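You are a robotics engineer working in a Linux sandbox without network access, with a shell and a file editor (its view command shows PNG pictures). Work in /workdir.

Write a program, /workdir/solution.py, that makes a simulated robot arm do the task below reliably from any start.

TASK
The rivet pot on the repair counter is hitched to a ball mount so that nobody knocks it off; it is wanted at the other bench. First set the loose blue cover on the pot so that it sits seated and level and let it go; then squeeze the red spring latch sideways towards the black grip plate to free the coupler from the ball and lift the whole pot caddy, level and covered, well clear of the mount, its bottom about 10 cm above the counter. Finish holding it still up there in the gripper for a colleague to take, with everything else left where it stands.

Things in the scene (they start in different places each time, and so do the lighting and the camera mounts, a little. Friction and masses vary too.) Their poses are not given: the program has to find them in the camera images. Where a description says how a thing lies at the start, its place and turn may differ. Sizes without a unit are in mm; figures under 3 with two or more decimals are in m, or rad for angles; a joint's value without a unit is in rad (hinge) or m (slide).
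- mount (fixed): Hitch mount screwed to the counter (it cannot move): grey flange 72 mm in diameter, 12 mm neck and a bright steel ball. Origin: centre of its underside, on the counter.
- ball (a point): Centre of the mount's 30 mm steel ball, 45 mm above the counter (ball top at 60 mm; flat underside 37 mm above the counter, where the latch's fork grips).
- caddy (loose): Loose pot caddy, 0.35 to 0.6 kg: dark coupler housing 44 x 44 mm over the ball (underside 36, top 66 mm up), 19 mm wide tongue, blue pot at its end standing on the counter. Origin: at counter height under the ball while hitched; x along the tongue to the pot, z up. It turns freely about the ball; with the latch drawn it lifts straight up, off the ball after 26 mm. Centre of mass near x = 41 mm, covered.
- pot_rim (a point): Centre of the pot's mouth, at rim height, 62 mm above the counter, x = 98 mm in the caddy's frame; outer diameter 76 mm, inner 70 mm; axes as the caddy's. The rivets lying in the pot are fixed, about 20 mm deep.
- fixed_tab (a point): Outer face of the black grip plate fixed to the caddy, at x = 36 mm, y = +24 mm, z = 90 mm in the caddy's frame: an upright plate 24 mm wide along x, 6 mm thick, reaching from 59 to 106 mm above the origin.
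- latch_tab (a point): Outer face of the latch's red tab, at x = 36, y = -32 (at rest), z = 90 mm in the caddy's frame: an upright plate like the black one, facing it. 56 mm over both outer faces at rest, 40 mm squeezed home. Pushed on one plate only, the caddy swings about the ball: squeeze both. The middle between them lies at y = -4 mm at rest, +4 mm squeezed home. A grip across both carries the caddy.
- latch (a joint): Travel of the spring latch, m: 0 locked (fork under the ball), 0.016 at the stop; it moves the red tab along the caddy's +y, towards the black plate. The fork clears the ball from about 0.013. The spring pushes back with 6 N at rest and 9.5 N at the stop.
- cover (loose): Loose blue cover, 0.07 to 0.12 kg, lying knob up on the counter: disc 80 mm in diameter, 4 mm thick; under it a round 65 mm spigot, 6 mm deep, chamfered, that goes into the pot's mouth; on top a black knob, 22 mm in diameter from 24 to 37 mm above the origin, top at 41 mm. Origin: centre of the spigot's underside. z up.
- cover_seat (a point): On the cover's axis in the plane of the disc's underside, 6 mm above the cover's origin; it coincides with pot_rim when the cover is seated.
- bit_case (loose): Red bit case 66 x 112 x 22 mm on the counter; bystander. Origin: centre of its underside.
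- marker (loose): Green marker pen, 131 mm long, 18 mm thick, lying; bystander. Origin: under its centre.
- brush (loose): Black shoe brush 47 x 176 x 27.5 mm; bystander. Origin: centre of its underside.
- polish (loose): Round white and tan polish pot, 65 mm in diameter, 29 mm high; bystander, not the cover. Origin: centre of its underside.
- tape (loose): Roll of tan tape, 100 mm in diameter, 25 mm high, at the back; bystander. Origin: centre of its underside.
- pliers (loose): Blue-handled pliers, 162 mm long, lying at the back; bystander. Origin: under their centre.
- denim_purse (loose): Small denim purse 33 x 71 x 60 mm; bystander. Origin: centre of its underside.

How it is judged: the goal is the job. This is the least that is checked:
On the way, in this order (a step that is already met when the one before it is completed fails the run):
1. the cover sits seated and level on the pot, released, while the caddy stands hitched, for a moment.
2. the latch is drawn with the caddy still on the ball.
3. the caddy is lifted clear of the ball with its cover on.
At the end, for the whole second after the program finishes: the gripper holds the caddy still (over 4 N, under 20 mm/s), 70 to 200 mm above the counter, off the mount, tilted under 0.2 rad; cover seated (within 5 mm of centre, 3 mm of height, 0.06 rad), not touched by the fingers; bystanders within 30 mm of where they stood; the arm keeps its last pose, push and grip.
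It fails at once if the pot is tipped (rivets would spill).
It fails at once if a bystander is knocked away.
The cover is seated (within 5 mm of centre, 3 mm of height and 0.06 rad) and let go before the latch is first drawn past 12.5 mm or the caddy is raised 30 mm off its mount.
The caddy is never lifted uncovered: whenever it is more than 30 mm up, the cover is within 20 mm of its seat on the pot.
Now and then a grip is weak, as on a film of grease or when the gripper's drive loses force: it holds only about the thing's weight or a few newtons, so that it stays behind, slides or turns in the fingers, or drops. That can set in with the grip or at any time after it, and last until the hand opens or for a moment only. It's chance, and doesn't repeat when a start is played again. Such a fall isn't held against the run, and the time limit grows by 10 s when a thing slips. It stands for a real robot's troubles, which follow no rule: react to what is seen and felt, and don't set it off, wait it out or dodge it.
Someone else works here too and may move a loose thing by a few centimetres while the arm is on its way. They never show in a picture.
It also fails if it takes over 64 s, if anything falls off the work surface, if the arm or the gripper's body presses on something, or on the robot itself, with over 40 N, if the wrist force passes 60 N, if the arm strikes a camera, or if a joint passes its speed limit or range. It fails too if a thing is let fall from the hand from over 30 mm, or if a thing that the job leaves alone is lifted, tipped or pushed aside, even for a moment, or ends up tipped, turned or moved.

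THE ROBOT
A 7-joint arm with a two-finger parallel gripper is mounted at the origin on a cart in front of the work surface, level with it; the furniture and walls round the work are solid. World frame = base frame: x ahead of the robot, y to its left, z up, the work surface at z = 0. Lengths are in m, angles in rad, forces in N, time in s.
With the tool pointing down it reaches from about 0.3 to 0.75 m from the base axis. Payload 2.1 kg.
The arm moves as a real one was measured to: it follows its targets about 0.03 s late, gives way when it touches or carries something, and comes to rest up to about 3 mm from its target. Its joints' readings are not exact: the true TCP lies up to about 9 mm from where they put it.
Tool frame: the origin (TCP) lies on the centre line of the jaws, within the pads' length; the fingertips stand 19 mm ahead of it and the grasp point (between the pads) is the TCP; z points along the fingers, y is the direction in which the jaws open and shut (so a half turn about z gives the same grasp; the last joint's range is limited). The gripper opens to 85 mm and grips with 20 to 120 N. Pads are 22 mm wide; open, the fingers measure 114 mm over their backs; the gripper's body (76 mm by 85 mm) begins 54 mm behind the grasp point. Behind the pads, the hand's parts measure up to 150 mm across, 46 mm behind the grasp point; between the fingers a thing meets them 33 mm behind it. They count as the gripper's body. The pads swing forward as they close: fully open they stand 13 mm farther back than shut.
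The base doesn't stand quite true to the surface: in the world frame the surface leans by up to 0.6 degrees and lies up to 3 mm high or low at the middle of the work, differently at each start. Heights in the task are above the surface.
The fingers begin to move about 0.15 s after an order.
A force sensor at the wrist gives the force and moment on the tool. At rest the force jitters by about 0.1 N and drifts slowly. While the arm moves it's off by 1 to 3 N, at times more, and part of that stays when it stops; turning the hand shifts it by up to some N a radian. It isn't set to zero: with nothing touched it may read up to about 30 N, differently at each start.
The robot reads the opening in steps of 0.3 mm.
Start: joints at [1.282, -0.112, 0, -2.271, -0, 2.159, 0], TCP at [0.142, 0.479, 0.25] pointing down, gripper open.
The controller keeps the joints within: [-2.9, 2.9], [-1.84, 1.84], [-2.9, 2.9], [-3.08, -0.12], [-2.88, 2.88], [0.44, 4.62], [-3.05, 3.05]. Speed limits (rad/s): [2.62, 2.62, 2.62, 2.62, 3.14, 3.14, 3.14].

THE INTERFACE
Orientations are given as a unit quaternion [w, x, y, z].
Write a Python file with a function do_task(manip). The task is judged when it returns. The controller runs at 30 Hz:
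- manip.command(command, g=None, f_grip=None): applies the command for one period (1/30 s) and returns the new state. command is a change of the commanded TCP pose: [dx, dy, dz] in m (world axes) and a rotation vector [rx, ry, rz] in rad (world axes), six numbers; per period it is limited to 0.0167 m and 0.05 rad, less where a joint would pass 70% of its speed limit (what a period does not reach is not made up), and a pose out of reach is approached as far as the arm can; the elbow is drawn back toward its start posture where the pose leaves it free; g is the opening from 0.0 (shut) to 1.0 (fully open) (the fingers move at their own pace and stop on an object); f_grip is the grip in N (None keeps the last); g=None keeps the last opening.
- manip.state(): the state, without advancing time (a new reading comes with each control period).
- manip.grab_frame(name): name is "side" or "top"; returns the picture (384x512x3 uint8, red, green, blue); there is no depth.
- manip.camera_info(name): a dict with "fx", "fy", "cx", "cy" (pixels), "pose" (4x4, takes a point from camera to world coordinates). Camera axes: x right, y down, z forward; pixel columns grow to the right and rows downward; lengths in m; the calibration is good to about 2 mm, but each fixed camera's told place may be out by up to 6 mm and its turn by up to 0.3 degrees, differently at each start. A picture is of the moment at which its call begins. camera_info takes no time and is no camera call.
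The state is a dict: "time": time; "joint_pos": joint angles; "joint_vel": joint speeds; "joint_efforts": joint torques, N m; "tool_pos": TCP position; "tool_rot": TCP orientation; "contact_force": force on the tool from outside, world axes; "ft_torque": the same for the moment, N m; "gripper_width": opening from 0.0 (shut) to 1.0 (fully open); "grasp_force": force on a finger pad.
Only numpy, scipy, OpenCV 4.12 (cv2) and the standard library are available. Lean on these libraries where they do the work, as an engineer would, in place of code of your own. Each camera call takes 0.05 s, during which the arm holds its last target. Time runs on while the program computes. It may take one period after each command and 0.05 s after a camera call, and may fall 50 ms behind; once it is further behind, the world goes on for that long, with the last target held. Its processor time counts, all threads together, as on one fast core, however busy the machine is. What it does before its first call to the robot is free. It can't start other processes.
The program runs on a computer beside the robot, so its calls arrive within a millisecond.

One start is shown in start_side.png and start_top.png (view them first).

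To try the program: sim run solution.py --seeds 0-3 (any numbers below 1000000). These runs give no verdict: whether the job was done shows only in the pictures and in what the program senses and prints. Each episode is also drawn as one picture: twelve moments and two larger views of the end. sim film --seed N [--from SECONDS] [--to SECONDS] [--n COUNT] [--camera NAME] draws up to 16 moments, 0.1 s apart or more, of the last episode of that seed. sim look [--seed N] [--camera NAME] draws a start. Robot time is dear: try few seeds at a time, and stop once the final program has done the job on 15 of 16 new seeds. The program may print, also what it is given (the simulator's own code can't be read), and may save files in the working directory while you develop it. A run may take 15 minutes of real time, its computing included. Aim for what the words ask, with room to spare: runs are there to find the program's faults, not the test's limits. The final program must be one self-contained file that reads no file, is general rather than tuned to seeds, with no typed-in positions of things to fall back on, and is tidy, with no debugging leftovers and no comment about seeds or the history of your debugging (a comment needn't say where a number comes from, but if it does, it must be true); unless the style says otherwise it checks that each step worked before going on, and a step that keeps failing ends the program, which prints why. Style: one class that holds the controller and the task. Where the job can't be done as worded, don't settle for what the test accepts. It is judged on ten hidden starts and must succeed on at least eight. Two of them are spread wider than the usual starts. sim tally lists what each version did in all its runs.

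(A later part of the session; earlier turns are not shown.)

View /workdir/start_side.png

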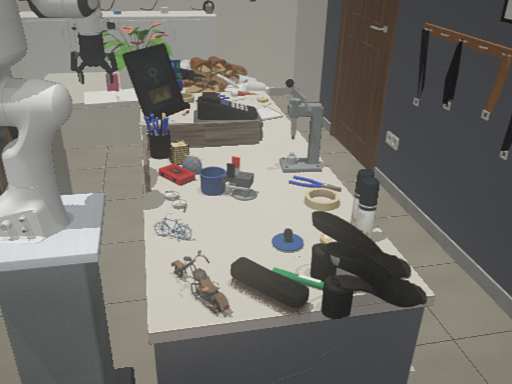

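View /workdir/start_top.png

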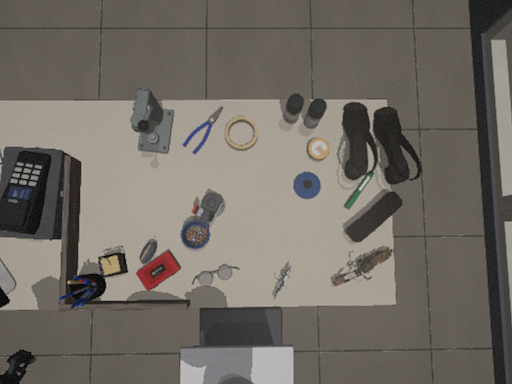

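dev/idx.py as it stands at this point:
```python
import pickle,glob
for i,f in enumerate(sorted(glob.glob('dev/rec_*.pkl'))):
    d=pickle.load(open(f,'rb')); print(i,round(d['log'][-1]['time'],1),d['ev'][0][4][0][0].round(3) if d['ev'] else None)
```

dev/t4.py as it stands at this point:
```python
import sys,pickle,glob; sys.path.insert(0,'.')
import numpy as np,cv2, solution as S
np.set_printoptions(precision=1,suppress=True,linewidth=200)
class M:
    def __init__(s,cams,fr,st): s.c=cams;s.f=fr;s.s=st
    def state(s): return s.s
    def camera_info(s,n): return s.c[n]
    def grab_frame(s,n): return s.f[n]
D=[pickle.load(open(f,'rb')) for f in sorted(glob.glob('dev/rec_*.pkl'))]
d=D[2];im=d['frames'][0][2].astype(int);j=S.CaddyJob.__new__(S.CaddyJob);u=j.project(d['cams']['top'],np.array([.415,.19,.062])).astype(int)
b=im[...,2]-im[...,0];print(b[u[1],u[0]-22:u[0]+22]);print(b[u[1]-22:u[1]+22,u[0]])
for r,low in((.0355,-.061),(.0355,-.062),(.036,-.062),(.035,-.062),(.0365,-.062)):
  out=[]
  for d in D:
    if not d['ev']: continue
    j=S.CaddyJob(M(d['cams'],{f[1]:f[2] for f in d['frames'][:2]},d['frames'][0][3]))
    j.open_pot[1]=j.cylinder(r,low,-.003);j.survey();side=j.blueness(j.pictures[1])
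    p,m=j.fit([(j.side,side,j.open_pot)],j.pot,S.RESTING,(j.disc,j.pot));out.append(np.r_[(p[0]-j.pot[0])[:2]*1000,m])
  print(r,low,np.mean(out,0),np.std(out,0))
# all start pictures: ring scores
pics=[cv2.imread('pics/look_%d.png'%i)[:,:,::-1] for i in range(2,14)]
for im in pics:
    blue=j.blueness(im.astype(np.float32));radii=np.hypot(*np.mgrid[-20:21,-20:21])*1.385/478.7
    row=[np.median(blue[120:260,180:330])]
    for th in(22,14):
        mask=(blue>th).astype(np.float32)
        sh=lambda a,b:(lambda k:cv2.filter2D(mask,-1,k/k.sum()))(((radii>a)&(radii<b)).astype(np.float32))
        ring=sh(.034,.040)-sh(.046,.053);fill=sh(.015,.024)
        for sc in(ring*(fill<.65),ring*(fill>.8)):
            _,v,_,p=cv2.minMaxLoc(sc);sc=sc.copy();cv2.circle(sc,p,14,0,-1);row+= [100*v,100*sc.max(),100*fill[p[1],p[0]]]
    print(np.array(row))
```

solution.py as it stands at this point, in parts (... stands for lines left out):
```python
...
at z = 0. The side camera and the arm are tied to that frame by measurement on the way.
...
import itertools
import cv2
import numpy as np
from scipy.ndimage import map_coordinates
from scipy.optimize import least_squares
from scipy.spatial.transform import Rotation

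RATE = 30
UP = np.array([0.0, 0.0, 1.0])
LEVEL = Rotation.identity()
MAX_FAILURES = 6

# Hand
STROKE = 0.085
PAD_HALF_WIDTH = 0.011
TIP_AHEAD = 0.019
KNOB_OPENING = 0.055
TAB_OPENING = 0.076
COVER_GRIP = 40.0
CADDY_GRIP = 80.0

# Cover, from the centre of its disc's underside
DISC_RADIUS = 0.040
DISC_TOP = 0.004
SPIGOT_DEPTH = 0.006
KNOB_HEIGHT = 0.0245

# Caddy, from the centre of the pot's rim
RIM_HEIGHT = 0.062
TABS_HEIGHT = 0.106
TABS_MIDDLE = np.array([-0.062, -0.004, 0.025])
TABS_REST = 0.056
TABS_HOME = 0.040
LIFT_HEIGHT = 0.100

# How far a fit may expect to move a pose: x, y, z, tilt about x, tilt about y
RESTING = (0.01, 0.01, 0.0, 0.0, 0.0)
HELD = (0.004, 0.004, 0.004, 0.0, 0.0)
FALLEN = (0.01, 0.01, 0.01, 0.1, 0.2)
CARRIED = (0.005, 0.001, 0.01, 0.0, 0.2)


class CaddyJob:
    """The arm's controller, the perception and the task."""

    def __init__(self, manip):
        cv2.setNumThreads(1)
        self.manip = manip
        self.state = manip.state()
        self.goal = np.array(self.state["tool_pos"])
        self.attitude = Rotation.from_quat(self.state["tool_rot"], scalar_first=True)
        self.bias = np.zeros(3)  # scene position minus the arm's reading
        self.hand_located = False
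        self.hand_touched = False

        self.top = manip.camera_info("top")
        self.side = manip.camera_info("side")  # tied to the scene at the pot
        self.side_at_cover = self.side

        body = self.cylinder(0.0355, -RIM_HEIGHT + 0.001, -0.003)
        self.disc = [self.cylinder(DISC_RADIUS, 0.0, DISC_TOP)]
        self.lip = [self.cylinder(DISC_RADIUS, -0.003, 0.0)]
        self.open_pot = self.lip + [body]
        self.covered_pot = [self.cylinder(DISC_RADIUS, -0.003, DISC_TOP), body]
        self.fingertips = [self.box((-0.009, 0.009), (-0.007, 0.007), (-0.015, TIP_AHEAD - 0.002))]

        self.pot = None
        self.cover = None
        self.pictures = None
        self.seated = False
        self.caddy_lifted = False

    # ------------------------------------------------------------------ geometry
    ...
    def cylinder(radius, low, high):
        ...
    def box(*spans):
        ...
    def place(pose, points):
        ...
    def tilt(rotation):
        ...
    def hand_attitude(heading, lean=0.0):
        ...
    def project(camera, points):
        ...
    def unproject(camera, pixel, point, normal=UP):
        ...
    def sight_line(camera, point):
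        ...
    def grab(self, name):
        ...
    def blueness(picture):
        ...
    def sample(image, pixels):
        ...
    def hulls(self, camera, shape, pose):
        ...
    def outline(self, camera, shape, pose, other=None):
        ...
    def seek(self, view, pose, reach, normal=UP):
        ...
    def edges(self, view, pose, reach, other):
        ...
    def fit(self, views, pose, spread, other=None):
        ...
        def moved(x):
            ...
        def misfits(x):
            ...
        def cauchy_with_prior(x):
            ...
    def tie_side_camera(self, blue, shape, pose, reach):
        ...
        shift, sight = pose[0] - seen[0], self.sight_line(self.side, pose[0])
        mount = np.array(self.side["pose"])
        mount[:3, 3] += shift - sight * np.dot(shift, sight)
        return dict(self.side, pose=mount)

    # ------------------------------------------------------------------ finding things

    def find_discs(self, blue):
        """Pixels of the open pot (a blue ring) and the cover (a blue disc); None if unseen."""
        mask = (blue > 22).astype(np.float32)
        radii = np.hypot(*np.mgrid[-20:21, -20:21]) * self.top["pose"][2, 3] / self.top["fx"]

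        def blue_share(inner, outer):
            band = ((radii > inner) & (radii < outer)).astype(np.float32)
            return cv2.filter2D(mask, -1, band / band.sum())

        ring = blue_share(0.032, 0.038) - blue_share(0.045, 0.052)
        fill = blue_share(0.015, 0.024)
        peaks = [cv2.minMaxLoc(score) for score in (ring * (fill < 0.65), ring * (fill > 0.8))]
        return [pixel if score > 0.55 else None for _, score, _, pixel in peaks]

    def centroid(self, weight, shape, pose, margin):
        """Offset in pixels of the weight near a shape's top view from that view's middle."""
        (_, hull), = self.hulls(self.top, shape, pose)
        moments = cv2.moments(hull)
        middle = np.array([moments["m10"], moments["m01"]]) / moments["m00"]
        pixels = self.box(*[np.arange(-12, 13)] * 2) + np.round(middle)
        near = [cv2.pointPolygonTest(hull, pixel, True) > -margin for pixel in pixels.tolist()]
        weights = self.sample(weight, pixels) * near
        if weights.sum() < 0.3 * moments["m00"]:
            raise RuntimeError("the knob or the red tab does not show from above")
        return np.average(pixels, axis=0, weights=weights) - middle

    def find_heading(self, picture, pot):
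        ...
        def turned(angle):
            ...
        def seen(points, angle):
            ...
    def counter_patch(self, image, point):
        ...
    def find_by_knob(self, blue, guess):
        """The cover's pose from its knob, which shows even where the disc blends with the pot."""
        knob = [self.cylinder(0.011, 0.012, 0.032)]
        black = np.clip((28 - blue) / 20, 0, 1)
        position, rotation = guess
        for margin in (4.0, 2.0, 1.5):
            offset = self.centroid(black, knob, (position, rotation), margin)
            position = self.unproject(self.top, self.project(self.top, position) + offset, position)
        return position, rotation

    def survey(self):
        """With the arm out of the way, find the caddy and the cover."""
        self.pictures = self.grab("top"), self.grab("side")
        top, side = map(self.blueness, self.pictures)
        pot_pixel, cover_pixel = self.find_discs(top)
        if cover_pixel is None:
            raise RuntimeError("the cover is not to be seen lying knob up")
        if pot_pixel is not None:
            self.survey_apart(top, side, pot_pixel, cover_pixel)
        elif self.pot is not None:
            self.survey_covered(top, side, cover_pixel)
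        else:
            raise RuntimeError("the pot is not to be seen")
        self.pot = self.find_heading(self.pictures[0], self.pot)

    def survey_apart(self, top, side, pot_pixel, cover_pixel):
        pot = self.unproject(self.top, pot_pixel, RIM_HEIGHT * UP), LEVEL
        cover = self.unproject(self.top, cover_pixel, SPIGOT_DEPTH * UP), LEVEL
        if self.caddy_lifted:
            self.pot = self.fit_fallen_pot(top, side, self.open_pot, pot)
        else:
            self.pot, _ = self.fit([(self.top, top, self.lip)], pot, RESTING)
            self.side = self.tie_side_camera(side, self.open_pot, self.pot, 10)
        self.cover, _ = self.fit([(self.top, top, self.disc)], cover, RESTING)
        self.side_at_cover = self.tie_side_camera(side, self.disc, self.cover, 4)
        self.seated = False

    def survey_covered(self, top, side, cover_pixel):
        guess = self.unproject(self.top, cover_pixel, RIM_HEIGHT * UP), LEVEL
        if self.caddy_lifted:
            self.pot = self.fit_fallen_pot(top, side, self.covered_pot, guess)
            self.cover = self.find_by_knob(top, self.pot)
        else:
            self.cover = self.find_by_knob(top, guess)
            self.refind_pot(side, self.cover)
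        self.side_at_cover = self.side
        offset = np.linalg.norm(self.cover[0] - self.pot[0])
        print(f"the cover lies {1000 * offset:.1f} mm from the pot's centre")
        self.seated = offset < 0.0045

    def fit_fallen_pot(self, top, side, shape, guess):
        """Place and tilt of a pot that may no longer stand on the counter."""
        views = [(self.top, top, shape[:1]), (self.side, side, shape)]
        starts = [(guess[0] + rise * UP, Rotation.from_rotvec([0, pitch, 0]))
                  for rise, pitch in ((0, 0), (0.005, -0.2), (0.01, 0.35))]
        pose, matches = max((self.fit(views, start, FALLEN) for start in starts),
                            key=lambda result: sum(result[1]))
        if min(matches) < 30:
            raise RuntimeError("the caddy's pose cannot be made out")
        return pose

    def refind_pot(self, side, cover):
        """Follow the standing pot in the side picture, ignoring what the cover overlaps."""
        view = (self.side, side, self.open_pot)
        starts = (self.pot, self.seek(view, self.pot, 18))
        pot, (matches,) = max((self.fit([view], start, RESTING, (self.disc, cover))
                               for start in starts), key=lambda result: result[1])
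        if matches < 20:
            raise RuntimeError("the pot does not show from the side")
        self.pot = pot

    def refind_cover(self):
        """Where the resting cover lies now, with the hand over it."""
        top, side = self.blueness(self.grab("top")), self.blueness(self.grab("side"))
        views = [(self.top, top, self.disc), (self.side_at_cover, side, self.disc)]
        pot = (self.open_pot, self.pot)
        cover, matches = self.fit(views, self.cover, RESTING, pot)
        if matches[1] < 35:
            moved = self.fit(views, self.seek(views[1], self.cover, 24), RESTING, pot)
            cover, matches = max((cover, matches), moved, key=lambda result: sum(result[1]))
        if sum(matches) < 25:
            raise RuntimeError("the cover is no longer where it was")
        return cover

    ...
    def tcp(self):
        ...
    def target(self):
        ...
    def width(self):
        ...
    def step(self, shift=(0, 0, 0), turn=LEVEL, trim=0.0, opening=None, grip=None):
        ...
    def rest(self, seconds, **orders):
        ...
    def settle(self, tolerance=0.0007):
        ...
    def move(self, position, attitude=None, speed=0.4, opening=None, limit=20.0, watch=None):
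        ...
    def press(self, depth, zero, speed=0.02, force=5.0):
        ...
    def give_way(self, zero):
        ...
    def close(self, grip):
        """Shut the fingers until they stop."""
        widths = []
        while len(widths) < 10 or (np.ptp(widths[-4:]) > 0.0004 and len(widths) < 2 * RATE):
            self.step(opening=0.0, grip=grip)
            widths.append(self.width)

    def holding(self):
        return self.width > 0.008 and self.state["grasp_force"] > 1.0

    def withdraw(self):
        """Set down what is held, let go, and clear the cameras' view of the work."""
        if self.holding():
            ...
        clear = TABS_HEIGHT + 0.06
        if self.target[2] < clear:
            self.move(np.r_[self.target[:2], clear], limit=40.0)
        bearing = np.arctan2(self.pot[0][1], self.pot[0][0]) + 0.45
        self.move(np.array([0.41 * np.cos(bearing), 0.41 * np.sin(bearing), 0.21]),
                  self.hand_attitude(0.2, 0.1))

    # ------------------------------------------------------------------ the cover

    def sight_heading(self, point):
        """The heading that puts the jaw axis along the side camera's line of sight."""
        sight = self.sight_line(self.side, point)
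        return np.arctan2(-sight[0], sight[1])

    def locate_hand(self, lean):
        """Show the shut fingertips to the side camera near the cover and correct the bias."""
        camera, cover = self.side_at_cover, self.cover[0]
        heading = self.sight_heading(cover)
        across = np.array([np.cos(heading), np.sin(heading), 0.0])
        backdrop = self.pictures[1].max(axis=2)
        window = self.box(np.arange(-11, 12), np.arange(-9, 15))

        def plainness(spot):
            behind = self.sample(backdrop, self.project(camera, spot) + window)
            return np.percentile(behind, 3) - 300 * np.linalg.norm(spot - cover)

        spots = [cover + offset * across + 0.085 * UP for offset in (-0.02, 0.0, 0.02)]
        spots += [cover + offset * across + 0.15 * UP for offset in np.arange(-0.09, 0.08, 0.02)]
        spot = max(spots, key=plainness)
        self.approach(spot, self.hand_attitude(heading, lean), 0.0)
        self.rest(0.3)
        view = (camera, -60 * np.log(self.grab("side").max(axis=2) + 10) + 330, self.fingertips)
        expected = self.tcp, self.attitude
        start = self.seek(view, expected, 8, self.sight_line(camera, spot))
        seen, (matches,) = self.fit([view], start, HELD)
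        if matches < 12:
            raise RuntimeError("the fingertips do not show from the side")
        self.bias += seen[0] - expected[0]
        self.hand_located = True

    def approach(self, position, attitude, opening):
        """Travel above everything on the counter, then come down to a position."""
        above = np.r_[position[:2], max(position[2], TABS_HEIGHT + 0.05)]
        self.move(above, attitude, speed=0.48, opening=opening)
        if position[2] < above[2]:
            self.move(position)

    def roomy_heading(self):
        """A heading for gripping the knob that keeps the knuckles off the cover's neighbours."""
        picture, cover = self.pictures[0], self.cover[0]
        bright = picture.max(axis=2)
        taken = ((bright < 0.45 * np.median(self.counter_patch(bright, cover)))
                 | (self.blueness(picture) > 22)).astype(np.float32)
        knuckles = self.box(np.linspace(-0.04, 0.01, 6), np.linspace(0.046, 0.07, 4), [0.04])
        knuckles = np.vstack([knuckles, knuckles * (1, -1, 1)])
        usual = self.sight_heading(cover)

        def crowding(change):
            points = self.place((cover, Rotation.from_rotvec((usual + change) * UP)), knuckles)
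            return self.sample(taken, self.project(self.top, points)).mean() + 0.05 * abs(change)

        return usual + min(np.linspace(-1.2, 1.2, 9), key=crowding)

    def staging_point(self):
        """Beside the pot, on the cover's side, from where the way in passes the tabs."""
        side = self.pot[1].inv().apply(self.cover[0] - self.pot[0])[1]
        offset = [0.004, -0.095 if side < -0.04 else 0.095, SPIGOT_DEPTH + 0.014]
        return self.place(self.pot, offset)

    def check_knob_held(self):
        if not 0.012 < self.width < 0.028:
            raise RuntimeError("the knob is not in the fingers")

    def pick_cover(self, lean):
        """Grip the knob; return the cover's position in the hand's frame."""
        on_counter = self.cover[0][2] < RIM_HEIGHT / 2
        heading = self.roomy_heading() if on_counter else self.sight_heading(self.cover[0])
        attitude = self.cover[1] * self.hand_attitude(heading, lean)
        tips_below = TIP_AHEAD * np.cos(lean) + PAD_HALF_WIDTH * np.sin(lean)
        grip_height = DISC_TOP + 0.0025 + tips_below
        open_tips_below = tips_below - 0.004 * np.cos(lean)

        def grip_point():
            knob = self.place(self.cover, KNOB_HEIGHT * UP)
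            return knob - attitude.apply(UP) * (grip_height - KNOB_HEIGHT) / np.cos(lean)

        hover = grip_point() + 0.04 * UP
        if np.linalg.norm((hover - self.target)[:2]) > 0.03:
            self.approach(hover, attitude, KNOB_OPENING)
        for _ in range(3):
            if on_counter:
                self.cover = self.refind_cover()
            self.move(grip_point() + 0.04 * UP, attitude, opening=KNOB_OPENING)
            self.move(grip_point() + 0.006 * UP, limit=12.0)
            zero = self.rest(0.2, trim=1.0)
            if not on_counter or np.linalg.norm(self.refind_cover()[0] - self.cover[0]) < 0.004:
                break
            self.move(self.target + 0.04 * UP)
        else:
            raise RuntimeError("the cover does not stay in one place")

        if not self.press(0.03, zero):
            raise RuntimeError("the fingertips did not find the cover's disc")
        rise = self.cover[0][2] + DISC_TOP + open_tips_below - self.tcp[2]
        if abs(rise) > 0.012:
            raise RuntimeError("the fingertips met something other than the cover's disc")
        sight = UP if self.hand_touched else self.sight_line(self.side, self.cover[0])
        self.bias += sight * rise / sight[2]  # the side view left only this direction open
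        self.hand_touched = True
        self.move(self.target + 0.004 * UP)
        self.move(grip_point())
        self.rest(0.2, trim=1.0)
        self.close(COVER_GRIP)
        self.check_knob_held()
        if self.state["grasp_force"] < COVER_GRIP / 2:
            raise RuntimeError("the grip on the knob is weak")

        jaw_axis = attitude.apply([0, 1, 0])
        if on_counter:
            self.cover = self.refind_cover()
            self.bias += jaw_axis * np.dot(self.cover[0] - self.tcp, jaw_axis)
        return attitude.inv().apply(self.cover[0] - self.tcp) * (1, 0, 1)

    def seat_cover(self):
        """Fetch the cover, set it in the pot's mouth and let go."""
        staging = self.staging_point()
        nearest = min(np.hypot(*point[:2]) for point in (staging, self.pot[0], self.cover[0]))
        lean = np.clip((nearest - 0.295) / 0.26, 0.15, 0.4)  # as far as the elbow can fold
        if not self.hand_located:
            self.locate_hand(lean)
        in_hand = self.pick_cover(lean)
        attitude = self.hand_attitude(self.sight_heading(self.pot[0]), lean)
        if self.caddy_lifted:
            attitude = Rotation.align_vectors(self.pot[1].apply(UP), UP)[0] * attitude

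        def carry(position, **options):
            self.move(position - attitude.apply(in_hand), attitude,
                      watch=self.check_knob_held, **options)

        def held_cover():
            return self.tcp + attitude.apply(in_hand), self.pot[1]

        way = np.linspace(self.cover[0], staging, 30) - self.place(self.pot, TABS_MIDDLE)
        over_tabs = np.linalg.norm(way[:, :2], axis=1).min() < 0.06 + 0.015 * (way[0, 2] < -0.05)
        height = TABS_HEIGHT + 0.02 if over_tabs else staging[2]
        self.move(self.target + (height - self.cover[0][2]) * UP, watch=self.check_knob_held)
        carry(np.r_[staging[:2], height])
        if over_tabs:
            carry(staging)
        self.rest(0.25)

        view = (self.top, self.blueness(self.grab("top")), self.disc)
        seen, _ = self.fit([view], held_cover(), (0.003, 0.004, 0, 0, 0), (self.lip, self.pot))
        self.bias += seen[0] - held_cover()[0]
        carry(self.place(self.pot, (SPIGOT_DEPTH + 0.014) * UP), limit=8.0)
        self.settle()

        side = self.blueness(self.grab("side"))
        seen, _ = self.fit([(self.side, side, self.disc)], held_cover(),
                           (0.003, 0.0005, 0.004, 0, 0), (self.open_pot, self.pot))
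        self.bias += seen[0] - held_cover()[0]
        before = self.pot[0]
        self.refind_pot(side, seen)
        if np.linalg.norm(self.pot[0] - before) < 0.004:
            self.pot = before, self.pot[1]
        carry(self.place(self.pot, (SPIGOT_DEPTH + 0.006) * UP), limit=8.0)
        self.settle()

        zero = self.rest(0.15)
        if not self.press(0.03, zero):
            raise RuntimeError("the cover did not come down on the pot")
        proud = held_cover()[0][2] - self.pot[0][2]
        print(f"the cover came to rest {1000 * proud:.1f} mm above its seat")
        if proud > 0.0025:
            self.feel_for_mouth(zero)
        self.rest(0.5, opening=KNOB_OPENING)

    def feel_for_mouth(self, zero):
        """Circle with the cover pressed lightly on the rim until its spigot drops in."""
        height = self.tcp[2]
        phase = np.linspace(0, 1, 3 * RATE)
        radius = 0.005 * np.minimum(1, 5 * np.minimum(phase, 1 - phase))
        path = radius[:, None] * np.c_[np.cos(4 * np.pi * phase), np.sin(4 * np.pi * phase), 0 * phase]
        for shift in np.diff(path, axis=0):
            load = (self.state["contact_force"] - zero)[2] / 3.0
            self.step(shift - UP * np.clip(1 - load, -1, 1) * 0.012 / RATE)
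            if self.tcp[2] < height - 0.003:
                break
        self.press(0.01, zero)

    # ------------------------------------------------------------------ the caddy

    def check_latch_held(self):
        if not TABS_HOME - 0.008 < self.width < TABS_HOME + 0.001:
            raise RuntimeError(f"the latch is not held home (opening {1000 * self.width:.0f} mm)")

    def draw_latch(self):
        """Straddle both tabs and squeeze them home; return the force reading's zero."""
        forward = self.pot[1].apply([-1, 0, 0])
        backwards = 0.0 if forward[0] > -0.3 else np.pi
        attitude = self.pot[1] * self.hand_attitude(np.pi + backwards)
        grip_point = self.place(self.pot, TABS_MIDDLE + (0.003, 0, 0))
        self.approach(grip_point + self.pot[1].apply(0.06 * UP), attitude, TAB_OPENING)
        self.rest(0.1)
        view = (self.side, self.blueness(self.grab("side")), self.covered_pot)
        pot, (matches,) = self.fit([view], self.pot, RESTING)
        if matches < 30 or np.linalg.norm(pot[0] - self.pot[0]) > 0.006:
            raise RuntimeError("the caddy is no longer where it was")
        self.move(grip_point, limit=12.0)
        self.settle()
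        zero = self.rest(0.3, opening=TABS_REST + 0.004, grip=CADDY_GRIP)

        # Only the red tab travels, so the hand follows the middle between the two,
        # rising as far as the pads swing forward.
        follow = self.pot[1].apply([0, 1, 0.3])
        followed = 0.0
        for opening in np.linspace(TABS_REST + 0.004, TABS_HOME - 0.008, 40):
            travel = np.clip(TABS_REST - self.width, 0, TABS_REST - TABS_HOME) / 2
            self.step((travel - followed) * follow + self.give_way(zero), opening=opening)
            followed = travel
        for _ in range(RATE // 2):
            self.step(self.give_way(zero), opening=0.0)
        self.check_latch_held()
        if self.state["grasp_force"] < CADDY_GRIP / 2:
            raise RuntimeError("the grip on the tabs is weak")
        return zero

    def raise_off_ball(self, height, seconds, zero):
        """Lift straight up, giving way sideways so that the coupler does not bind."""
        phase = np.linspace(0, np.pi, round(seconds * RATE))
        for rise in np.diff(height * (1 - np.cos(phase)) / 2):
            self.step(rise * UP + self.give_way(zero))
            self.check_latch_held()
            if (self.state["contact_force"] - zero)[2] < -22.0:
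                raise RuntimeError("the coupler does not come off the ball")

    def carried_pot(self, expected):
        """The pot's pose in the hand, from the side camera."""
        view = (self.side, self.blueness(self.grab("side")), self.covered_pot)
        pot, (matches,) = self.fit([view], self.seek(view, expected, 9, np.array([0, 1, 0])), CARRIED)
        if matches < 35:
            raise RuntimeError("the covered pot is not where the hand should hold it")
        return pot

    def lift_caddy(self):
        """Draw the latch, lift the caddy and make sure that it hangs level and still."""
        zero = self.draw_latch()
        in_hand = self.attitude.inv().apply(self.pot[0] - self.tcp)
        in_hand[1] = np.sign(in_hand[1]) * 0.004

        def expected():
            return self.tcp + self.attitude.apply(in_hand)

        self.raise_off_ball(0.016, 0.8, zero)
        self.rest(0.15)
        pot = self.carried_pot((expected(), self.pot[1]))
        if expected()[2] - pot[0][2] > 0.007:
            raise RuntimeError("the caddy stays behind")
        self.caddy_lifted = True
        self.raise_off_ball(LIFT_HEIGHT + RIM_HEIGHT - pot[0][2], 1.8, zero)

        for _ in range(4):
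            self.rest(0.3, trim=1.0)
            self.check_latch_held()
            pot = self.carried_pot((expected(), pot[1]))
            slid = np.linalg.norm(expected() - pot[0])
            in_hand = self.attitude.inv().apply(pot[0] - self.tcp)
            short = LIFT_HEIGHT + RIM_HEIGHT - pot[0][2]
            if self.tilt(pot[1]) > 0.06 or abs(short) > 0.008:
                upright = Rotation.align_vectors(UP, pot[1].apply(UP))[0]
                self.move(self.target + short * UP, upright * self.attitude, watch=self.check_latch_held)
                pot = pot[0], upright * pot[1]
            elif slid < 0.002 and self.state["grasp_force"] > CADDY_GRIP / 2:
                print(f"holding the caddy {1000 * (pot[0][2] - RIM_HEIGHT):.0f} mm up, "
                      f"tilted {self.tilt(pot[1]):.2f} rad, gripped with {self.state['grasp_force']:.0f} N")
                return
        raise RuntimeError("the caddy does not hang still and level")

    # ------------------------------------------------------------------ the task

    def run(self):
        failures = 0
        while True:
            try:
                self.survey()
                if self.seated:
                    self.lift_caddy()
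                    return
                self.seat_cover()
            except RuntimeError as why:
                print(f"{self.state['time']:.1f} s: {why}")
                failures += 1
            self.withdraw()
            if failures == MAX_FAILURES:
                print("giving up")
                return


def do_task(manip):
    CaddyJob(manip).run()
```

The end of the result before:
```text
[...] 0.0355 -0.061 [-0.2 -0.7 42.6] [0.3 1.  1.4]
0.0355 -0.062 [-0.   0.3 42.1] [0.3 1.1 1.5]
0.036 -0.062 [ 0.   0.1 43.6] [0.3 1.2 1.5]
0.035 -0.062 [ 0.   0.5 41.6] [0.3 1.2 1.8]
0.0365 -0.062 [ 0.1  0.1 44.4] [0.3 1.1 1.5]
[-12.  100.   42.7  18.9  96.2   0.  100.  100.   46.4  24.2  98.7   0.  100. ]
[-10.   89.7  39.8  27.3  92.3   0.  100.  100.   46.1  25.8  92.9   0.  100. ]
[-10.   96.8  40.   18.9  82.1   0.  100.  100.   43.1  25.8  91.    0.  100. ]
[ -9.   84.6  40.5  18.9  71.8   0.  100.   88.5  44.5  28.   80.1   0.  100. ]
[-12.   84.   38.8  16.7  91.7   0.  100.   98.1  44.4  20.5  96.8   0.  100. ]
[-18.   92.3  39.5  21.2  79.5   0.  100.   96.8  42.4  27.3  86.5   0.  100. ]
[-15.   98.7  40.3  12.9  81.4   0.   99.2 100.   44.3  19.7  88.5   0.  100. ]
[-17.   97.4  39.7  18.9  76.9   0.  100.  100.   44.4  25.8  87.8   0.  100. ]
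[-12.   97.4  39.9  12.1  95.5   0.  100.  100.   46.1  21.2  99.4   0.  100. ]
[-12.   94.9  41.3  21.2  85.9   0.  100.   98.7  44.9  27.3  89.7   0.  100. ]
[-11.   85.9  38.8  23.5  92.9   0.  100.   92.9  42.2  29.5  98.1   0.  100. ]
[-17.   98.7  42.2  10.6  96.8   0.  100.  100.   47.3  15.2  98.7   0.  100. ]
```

```bash
cd /workdir; python3 - <<'E'
s=open('solution.py').read()
def rep(a,b):
    global s
    assert s.count(a)==1,(a,s.count(a)); s=s.replace(a,b)
def between(a,b,new):
    global s
    i=s.index(a); k=s.index(b,i); s=s[:i]+new+s[k:]
rep("MAX_FAILURES = 6","MAX_ROUNDS = 8")
rep("""KNOB_HEIGHT = 0.0245
""","""KNOB_HEIGHT = 0.0245
CARRY_HEIGHT = 0.030  # over the rim; clears it even if the knob slides down the pads
""")
rep("""TABS_REST = 0.056
""","""TAB_CENTRES = np.array([[-0.062, 0.021, 0.025], [-0.062, -0.029, 0.025]])
BALL = np.array([-0.098, 0.0, -0.017])
TABS_REST = 0.056
""")
rep("""        self.hand_located = False
        self.hand_touched = False
""","""        self.bias_doubt = None  # the direction in which the bias is still to be found by touch
""")
rep("self.cylinder(0.0355, -RIM_HEIGHT + 0.001, -0.003)","self.cylinder(0.036, -RIM_HEIGHT, -0.003)")
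rep("""        self.pictures = None
        self.seated = False
""","""        self.backdrop = None  # side picture without the arm
        self.clutter = None  # top picture's mask of what the knuckles should avoid
        self.cover_on_pot = False
        self.felt_seated = False
""")
between("    def find_discs","    def centroid",'''    def find_discs(self, blue):
        """Pixels of the open pot (a blue ring) and the cover (a blue disc); None if unseen."""
        mask = (blue > 15).astype(np.float32)
        radii = np.hypot(*np.mgrid[-20:21, -20:21]) * self.top["pose"][2, 3] / self.top["fx"]

        def share(image, inner, outer):
            band = ((radii > inner) & (radii < outer)).astype(np.float32)
            return cv2.filter2D(image, -1, band / band.sum())

        ring = share(cv2.dilate(mask, None), 0.036, 0.041) - share(mask, 0.045, 0.052)
        fill = share(mask, 0.016, 0.026)
        scores = ring * (fill < 0.65), (ring + fill) / 2 * (fill > 0.8)
        return [pixel if score > 0.7 else None for _, score, _, pixel in map(cv2.minMaxLoc, scores)]

''')
rep("black = np.clip((28 - blue) / 20, 0, 1)","black = np.clip((24 - blue) / 16, 0, 1)")
rep("for margin in (4.0, 2.0, 1.5):","for margin in (5.0, 2.0, 1.5):")
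between("    def survey(self)","    def fit_fallen_pot",'''    def survey(self):
        """With the arm out of the way, find the caddy and the cover."""
        top_picture, side_picture = self.grab("top"), self.grab("side")
        top, side = self.blueness(top_picture), self.blueness(side_picture)
        pot_pixel, cover_pixel = self.find_discs(top)
        if cover_pixel is None:
            raise RuntimeError("the cover is not to be seen lying knob up")
        if pot_pixel is None and self.pot is None:
            raise RuntimeError("the pot is not to be seen")
        self.cover_on_pot = pot_pixel is None or np.hypot(*np.subtract(pot_pixel, cover_pixel)) < 18
        if self.cover_on_pot and self.pot is not None:
            self.survey_covered(top, side, cover_pixel)
        else:
            self.survey_apart(top, side, pot_pixel, cover_pixel)
        self.pot = self.find_heading(top_picture, self.pot)

        self.backdrop = side_picture.max(axis=2)
        bright = top_picture.max(axis=2)
        counter = np.median(self.counter_patch(bright, self.cover[0]))
        self.clutter = ((bright < 0.45 * counter) | (top > 22)).astype(np.float32)
        cv2.circle(self.clutter, cover_pixel, 17, 0, -1)

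    def survey_apart(self, top, side, pot_pixel, cover_pixel):
        """The pot stands open and the cover lies on the counter."""
        pot = self.unproject(self.top, pot_pixel, RIM_HEIGHT * UP), LEVEL
        cover = self.unproject(self.top, cover_pixel, SPIGOT_DEPTH * UP), LEVEL
        if self.caddy_lifted:
            self.pot = self.fit_fallen_pot(top, side, self.open_pot, pot)
        else:
            self.pot, _ = self.fit([(self.top, top, self.lip)], pot, RESTING)
            self.side = self.tie_side_camera(side, self.open_pot, self.pot, 10)
        self.cover, _ = self.fit([(self.top, top, self.disc)], cover, RESTING)
        self.side_at_cover = self.tie_side_camera(side, self.disc, self.cover, 4)

    def survey_covered(self, top, side, cover_pixel):
        """The cover lies on the pot, seated or not."""
        guess = self.unproject(self.top, cover_pixel, RIM_HEIGHT * UP), LEVEL
        if self.caddy_lifted:
            self.pot = self.fit_fallen_pot(top, side, self.covered_pot, guess)
            self.cover = self.find_by_knob(top, self.pot)
        else:
            self.cover = self.find_by_knob(top, guess)
            self.refind_pot(side, self.cover)

    def cover_is_seated(self):
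        """Judge by the knob; a cover riding on the rim leans inwards, so touch counts too."""
        if not self.cover_on_pot:
            return False
        offset = np.linalg.norm(self.cover[0] - self.pot[0])
        print(f"the cover lies {1000 * offset:.1f} mm from the pot's centre")
        return offset < (0.005 if self.felt_seated else 0.002)

''')
between("    def refind_pot","    def refind_cover",'''    def refind_pot(self, side, cover):
        """Follow the hitched pot in the side picture, in case it has swung about the ball."""
        view = (self.side, side, self.open_pot)
        starts = (self.pot, self.seek(view, self.pot, 18))
        pot, (matches,) = max((self.fit([view], start, RESTING, (self.disc, cover))
                               for start in starts), key=lambda result: result[1])
        if matches < 20:
            raise RuntimeError("the pot does not show from the side")
        if np.linalg.norm(pot[0] - self.pot[0]) > 0.004:
            tongue = pot[0] - self.place(self.pot, BALL)
            self.pot = pot[0], Rotation.from_rotvec(np.arctan2(tongue[1], tongue[0]) * UP)

''')
between("    def holding(self)","    # ------------------------------------------------------------------ the cover",'''    def let_go(self):
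        """Set down whatever is still held, then open the fingers."""
        if self.width > 0.008 and self.state["grasp_force"] > 1.0:
            self.press(self.target[2], self.rest(0.3), speed=0.04, force=6.0)
        self.rest(0.5, opening=TAB_OPENING if self.width > 0.03 else KNOB_OPENING)

    def withdraw(self):
        """Leave the work with an empty hand and clear the cameras' view of it."""
        if self.width < KNOB_OPENING - 0.002 or self.state["grasp_force"] > 1.0:
            self.let_go()
        clear = TABS_HEIGHT + 0.06
        if self.target[2] < clear:
            self.move(np.r_[self.target[:2], clear], limit=35.0)
        bearing = np.arctan2(self.pot[0][1], self.pot[0][0]) + 0.45
        self.move(np.array([0.41 * np.cos(bearing), 0.41 * np.sin(bearing), 0.21]),
                  self.hand_attitude(0.2, 0.1))

    def approach(self, position, attitude, opening):
        """Travel above everything on the counter, then come down to a position."""
        above = np.r_[position[:2], max(position[2], TABS_HEIGHT + 0.05)]
        self.move(above, attitude, speed=0.48, opening=opening)
        if position[2] < above[2]:
            self.move(position, limit=12.0)

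''')
between("    def locate_hand","    def feel_for_mouth",'''    def locate_hand(self, lean):
        """Show the shut fingertips to the side camera near the cover and correct the bias."""
        camera, cover = self.side_at_cover, self.cover[0]
        heading = self.sight_heading(cover)
        across = np.array([np.cos(heading), np.sin(heading), 0.0])
        window = self.box(np.arange(-11, 12), np.arange(-9, 15))

        def plainness(spot):
            behind = self.sample(self.backdrop, self.project(camera, spot) + window)
            return np.percentile(behind, 3) - 300 * np.linalg.norm(spot - cover)

        spots = [cover + offset * across + 0.085 * UP for offset in (-0.02, 0.0, 0.02)]
        spots += [cover + offset * across + 0.15 * UP for offset in np.arange(-0.09, 0.08, 0.02)]
        spot = max(spots, key=plainness)
        self.approach(spot, self.hand_attitude(heading, lean), 0.0)
        self.rest(0.3)

        darkness = 60 * np.log(255 / (self.grab("side").max(axis=2) + 10))
        view, sight = (camera, darkness, self.fingertips), self.sight_line(camera, spot)
        start = self.seek(view, (self.tcp, self.attitude), 8, sight)
        seen, (matches,) = self.fit([view], start, HELD)
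        if matches < 10:
            raise RuntimeError("the fingertips do not show from the side")
        self.bias += seen[0] - self.tcp
        self.bias_doubt = sight

    def knob_attitude(self, lean):
        """The hand's attitude for the knob, turned to keep the knuckles off other things."""
        knuckles = self.box(np.linspace(-0.04, 0.01, 6), np.linspace(0.046, 0.07, 4), [0.04])
        knuckles = np.vstack([knuckles, knuckles * (1, -1, 1)])
        usual = self.sight_heading(self.cover[0])

        def crowding(change):
            turned = self.cover[0], Rotation.from_rotvec((usual + change) * UP)
            beneath = self.sample(self.clutter, self.project(self.top, self.place(turned, knuckles)))
            return beneath.mean() + 0.05 * abs(change)

        change = 0.0 if self.cover_on_pot else min(np.linspace(-1.2, 1.2, 9), key=crowding)
        return self.hand_attitude(usual + change, lean)

    def staging_point(self):
        """Beside the pot, on the cover's side, from where the way in passes the tabs."""
        side = self.pot[1].inv().apply(self.cover[0] - self.pot[0])[1]
        return self.place(self.pot, [0.004, -0.095 if side < -0.04 else 0.095, CARRY_HEIGHT])

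    def check_knob_held(self):
        if not 0.012 < self.width < 0.028:
            raise RuntimeError("the knob is not in the fingers")

    def check_knob_firm(self):
        self.check_knob_held()
        if self.state["grasp_force"] < COVER_GRIP / 2:
            raise RuntimeError("the grip on the knob is weak")

    def pick_cover(self, lean):
        """Feel for the disc with the fingertips and grip the knob just above it."""
        tips_below = TIP_AHEAD * np.cos(lean) + PAD_HALF_WIDTH * np.sin(lean)
        open_tips_below = tips_below - 0.004 * np.cos(lean)
        behind_knob = (DISC_TOP + 0.0025 + tips_below - KNOB_HEIGHT) / np.cos(lean)
        attitude = self.knob_attitude(lean)

        def grip_point():
            return self.place(self.cover, KNOB_HEIGHT * UP) - behind_knob * attitude.apply(UP)

        if np.linalg.norm((grip_point() - self.target)[:2]) > 0.03:
            self.approach(grip_point() + 0.05 * UP, attitude, KNOB_OPENING)
        for _ in range(3):
            if not self.cover_on_pot:
                self.cover = self.refind_cover()
                attitude = self.knob_attitude(lean)
            self.move(grip_point() + 0.045 * UP, attitude, opening=KNOB_OPENING)
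            self.move(grip_point() + (0.014 if self.cover_on_pot else 0.007) * UP, limit=12.0)
            zero = self.rest(0.2, trim=1.0)
            if self.cover_on_pot or np.linalg.norm(self.refind_cover()[0] - self.cover[0]) < 0.004:
                break
            self.move(self.target + 0.04 * UP)
        else:
            raise RuntimeError("the cover does not stay in one place")

        touched = self.press(0.03, zero)
        rise = self.cover[0][2] + DISC_TOP + open_tips_below - self.tcp[2]
        if not touched or abs(rise) > 0.015:
            raise RuntimeError("the fingertips did not find the cover's disc")
        if self.bias_doubt.any():
            self.bias += self.bias_doubt * rise / self.bias_doubt[2]
            self.bias_doubt = np.zeros(3)
        else:
            self.cover = self.cover[0] - rise * UP, self.cover[1]
        self.move(self.target + 0.004 * UP)
        self.move(grip_point())
        self.rest(0.2, trim=1.0)
        self.close(COVER_GRIP)
        self.check_knob_firm()

        if not self.cover_on_pot:  # the jaws have centred the cover, which shows where they are
            jaw_axis = attitude.apply([0, 1, 0])
            seen = self.refind_cover()[0]
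            self.bias += jaw_axis * np.dot(seen - self.tcp, jaw_axis)
            self.cover = np.r_[seen[:2], self.cover[0][2]], self.cover[1]
        self.take(self.cover)

    def take(self, pose):
        """Note the pose that a thing has in the hand."""
        back = self.attitude.inv()
        self.in_hand = back.apply(pose[0] - self.tcp), back * pose[1]

    def held(self):
        """The pose of the thing in the hand."""
        return self.place((self.tcp, self.attitude), self.in_hand[0]), self.attitude * self.in_hand[1]

    def carry(self, position, axis=UP, heading=0.0, **options):
        """Bring the held thing to a position, its axis along `axis`, turned by `heading`."""
        upright = Rotation.align_vectors(axis, self.held()[1].apply(UP))[0]
        attitude = Rotation.from_rotvec(heading * axis) * upright * self.attitude
        self.move(position - attitude.apply(self.in_hand[0]), attitude, **options)

    def correct(self, seen):
        """Put a small miss of the held cover down to the arm, the rest to sliding."""
        self.bias += np.clip(seen[0] - self.held()[0], -0.003, 0.003)
        self.take(seen)

    def bring_cover_over_pot(self):
        """Carry the cover in, aligning it by the top camera beside the pot, by the side one over it."""
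        staging, axis = self.staging_point(), self.pot[1].apply(UP)
        way = np.linspace(self.cover[0], staging, 30)[:, None] - self.place(self.pot, TAB_CENTRES)
        over_tabs = np.linalg.norm(way[..., :2], axis=2).min() < DISC_RADIUS + 0.02
        height = max(staging[2], over_tabs * (TABS_HEIGHT + CARRY_HEIGHT))
        heading = self.sight_heading(self.pot[0]) - self.attitude.as_euler("ZYX")[0]
        self.carry(np.r_[self.cover[0][:2], height], watch=self.check_knob_firm)
        self.carry(np.r_[staging[:2], height], axis, heading, watch=self.check_knob_firm)
        if over_tabs:
            self.carry(staging, axis, watch=self.check_knob_firm)
        self.rest(0.25)
        view = (self.top, self.blueness(self.grab("top")), self.disc)
        self.correct(self.fit([view], self.held(), FROM_ABOVE, (self.lip, self.pot))[0])
        self.check_knob_firm()

        for _ in range(3):
            self.carry(self.place(self.pot, CARRY_HEIGHT * UP), axis, limit=8.0,
                       watch=self.check_knob_held)
            self.settle()
            view = (self.side, self.blueness(self.grab("side")), self.disc)
            if not self.caddy_lifted:
                self.refind_pot(view[1], self.held())
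            seen = self.look_at_held(view, (self.open_pot, self.pot), 15)
            turned = self.tilt(self.pot[1].inv() * seen[1]) > 0.08
            self.correct(seen if turned else (seen[0], self.held()[1]))
            if not turned and np.linalg.norm((seen[0] - self.pot[0])[:2]) < 0.008:
                return
        raise RuntimeError("the cover does not hang level over the pot")

    def look_at_held(self, view, other, least):
        """The held thing's pose from the side; it may have slid or turned in the fingers."""
        starts = self.held(), self.seek(view, self.held(), 9, np.array([0.0, 1.0, 0.0]))
        pose, (matches,) = max((self.fit([view], start, FROM_THE_SIDE, other) for start in starts),
                               key=lambda result: result[1])
        if matches < least:
            raise RuntimeError("what the hand should hold is not to be seen there")
        return pose

    def seat_cover(self):
        """Fetch the cover, set it in the pot's mouth and let go."""
        self.felt_seated = False
        nearest = min(np.hypot(*p[:2]) for p in (self.staging_point(), self.pot[0], self.cover[0]))
        lean = np.clip((nearest - 0.295) / 0.26, 0.15, 0.4)  # as far as the elbow can fold
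        if self.bias_doubt is None:
            self.locate_hand(lean)
        self.pick_cover(lean)
        self.bring_cover_over_pot()
        self.carry(self.pot[0] + (SPIGOT_DEPTH + 0.006) * UP, self.pot[1].apply(UP), limit=10.0,
                   watch=self.check_knob_held)
        self.settle()
        zero = self.rest(0.15)
        if not self.press(0.03, zero):
            raise RuntimeError("the cover did not come down on the pot")
        if self.held()[0][2] > self.pot[0][2] + 0.002:
            self.feel_for_mouth(zero)
        proud = self.held()[0][2] - self.pot[0][2]
        print(f"the cover came to rest {1000 * proud:.1f} mm above its seat")
        self.felt_seated = proud < 0.0025
        self.rest(0.5, opening=KNOB_OPENING)

''')
between("    def check_latch_held","def do_task",'''    def check_latch_held(self):
        if not TABS_HOME - 0.008 < self.width < TABS_HOME + 0.001:
            raise RuntimeError(f"the latch is not held home (opening {1000 * self.width:.0f} mm)")
        if self.state["grasp_force"] < CADDY_GRIP / 4:
            raise RuntimeError("the grip on the tabs is weak")

    def draw_latch(self):
        """Straddle both tabs and squeeze them home; return the force reading's zero."""
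        attitude = min((self.pot[1] * self.hand_attitude(heading) for heading in (0, np.pi)),
                       key=lambda option: (option * self.hand_attitude(0).inv()).magnitude())
        grip_point = self.place(self.pot, TABS_MIDDLE + (0.003, 0, 0))  # towards the centre of mass
        self.approach(grip_point + self.pot[1].apply(0.07 * UP), attitude, TAB_OPENING)
        self.rest(0.1)
        view = (self.side, self.blueness(self.grab("side")), self.covered_pot)
        pot, (matches,) = self.fit([view], self.pot, RESTING)
        if matches < 30 or np.linalg.norm(pot[0] - self.pot[0]) > 0.008:
            raise RuntimeError("the caddy is no longer where it was")
        self.move(grip_point, limit=12.0)
        self.settle()
        zero = self.rest(0.3, opening=TABS_REST + 0.004, grip=CADDY_GRIP)

        # Only the red tab travels, so the hand follows the middle between the two,
        # rising as far as the pads swing forward.
        follow, followed = self.pot[1].apply([0, 1, 0.3]), 0.0
        for opening in np.linspace(TABS_REST + 0.004, TABS_HOME - 0.008, 40):
            travel = np.clip(TABS_REST - self.width, 0, TABS_REST - TABS_HOME) / 2
            self.step((travel - followed) * follow + self.give_way(zero), opening=opening)
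            followed = travel
        for _ in range(RATE // 2):
            self.step(self.give_way(zero), opening=0.0)
        self.check_latch_held()
        self.take(self.pot)
        return zero

    def lift_straight(self, height, seconds, zero):
        """Lift straight up, giving way sideways so that the coupler does not bind."""
        phase = np.linspace(0, np.pi, round(seconds * RATE))
        for rise in np.diff(height * (1 - np.cos(phase)) / 2):
            self.step(rise * UP + self.give_way(zero))
            self.check_latch_held()
            if (self.state["contact_force"] - zero)[2] < -22.0:
                raise RuntimeError("the coupler does not come off the ball")

    def caddy_slide(self):
        """Look at the caddy in the hand; return how far it is from where it was held."""
        view = (self.side, self.blueness(self.grab("side")), self.covered_pot)
        seen = self.look_at_held(view, None, 35)
        slide = np.linalg.norm(seen[0] - self.held()[0])
        self.take(seen)
        return slide

    def lift_caddy(self):
        """Draw the latch, lift the caddy and make sure that it hangs level and still."""
        zero = self.draw_latch()
        self.lift_straight(0.021, 0.9, zero)
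        self.rest(0.15)
        if self.caddy_slide() > 0.009:
            raise RuntimeError("the caddy stays behind")
        self.caddy_lifted = True
        rim_goal = LIFT_HEIGHT + RIM_HEIGHT
        self.lift_straight(rim_goal - self.held()[0][2], 1.8, zero)

        for _ in range(5):
            self.rest(0.3, trim=1.0)
            slide = self.caddy_slide()
            self.check_latch_held()
            rim, rotation = self.held()
            if self.tilt(rotation) > 0.06 or abs(rim[2] - rim_goal) > 0.008:
                self.carry(np.r_[rim[:2], rim_goal], watch=self.check_latch_held)
            elif slide < 0.002:
                print(f"holding the caddy {1000 * (rim[2] - RIM_HEIGHT):.0f} mm up, tilted "
                      f"{self.tilt(rotation):.2f} rad, with {self.state['grasp_force']:.0f} N")
                return
        raise RuntimeError("the caddy does not hang still and level")

    # ------------------------------------------------------------------ the task

    def run(self):
        """Each round surveys the scene and does the step that is due."""
        for _ in range(MAX_ROUNDS):
            try:
                if self.pot is not None:
                    self.withdraw()
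                self.survey()
                if self.cover_is_seated():
                    self.lift_caddy()
                    return
                self.seat_cover()
            except RuntimeError as why:
                print(f"{self.state['time']:.1f} s: {why}")
        self.let_go()
        print(f"giving up: the job is not done after {MAX_ROUNDS} rounds")


''')
rep("CARRIED = (0.005, 0.001, 0.01, 0.0, 0.2)","FROM_ABOVE = (0.003, 0.004, 0.0, 0.0, 0.0)\nFROM_THE_SIDE = (0.005, 0.0005, 0.008, 0.0, 0.1)")
rep("        self.pot = None\n","        self.in_hand = None\n        self.pot = None\n")
open('solution.py','w').write(s)
E
cat > dev/off2.py <<'E'
import sys,pickle,glob; sys.path.insert(0,'.')
import numpy as np,cv2, solution as S
np.set_printoptions(precision=1,suppress=True,linewidth=200)
class M:
    def __init__(s,cams,fr,st): s.c=cams;s.f=fr;s.s=st
    def state(s): return s.s
    def camera_info(s,n): return s.c[n]
    def grab_frame(s,n): return s.f[n]
ims=[]
for i,f in enumerate(sorted(glob.glob('dev/rec_*.pkl'))):
    d=pickle.load(open(f,'rb'));fr=d['frames']
    m=M(d['cams'],{'top':fr[0][2],'side':fr[1][2]},fr[0][3]);j=S.CaddyJob(m);j.survey()
    h0=j.pot[1].as_euler('ZYX')[0]%(2*np.pi)
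    u=np.round(j.project(j.top,j.place(j.pot,[-.04,0,0])))
    c=cv2.resize(cv2.getRectSubPix(fr[0][2],(48,68),tuple(u+.5)),None,fx=5,fy=5,interpolation=0)
    for b in(j.box((-.074,-.05),(-.032,-.026),[.044]),j.box((-.074,-.05),(.018,.024),[.044]),j.box((-.12,-.076),(-.022,.022),[.004])):
        for q in j.project(j.top,j.place(j.pot,b)): cv2.circle(c,tuple(np.round((q-u+[23.5,33.5])*5).astype(int).tolist()),2,(255,255,0),-1)
    ims.append(c)
    k=[k for k,x in enumerate(fr) if x[1]=='top'][-1];m.f={'top':fr[k][2],'side':fr[k+1][2]};p=j.pot[0]
    try: j.survey();print(i,p*1000,'%.3f %.3f'%(h0,j.pot[1].as_euler('ZYX')[0]%(2*np.pi)),j.cover_on_pot,(j.pot[0]-p)*1000,(j.cover[0]-j.pot[0])*1000)
    except RuntimeError as e: print(i,e)
ims=ims[-24:]
while len(ims)%8: ims.append(ims[0]*0)
cv2.imwrite('dev/v.png',np.vstack([np.hstack(ims[i:i+8]) for i in range(0,len(ims),8)])[:,:,::-1])
for i in range(2,14): print(j.find_discs(j.blueness(cv2.imread('pics/look_%d.png'%i)[:,:,::-1].astype(np.float32))),end=' ')
E
python3 dev/off2.py
```

View /workdir/dev/v.png

```text
0 [522.4 189.9  62. ] 2.984 2.985 True [0. 0. 0.] [0.1 1.1 0. ]
1 [460.7 116.4  62. ] 3.358 3.356 True [0. 0. 0.] [0.7 0.8 0. ]
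2 [395.3 178.   62. ] 2.973 2.973 False [-0.  0.  0.] [ 226.5 -309.6  -56. ]
3 [486.3  26.   62. ] 3.608 3.607 True [0. 0. 0.] [ 0.1 -0.7  0. ]
4 [460.4 178.9  62. ] 2.827 2.839 True [0. 0. 0.] [-0.   0.3  0. ]
5 [424.2 164.7  62. ] 3.334 3.335 True [0. 0. 0.] [0.5 0.7 0. ]
6 [466.   91.8  62. ] 3.261 3.258 True [0. 0. 0.] [2.  0.6 0. ]
7 [490.4 178.2  62. ] 3.152 3.152 True [0. 0. 0.] [0.2 1.2 0. ]
[(233, 216), (271, 223)] [(175, 238), (293, 207)] [(209, 228), (288, 192)] [(174, 246), (285, 172)] [(174, 240), (285, 200)] [(176, 221), (255, 197)] [(224, 205), (329, 206)] [(212, 196), (321, 203)] [(193, 217), (334, 201)] [(176, 196), (323, 216)] [(169, 189), (288, 216)] [(222, 209), (277, 210)]
```

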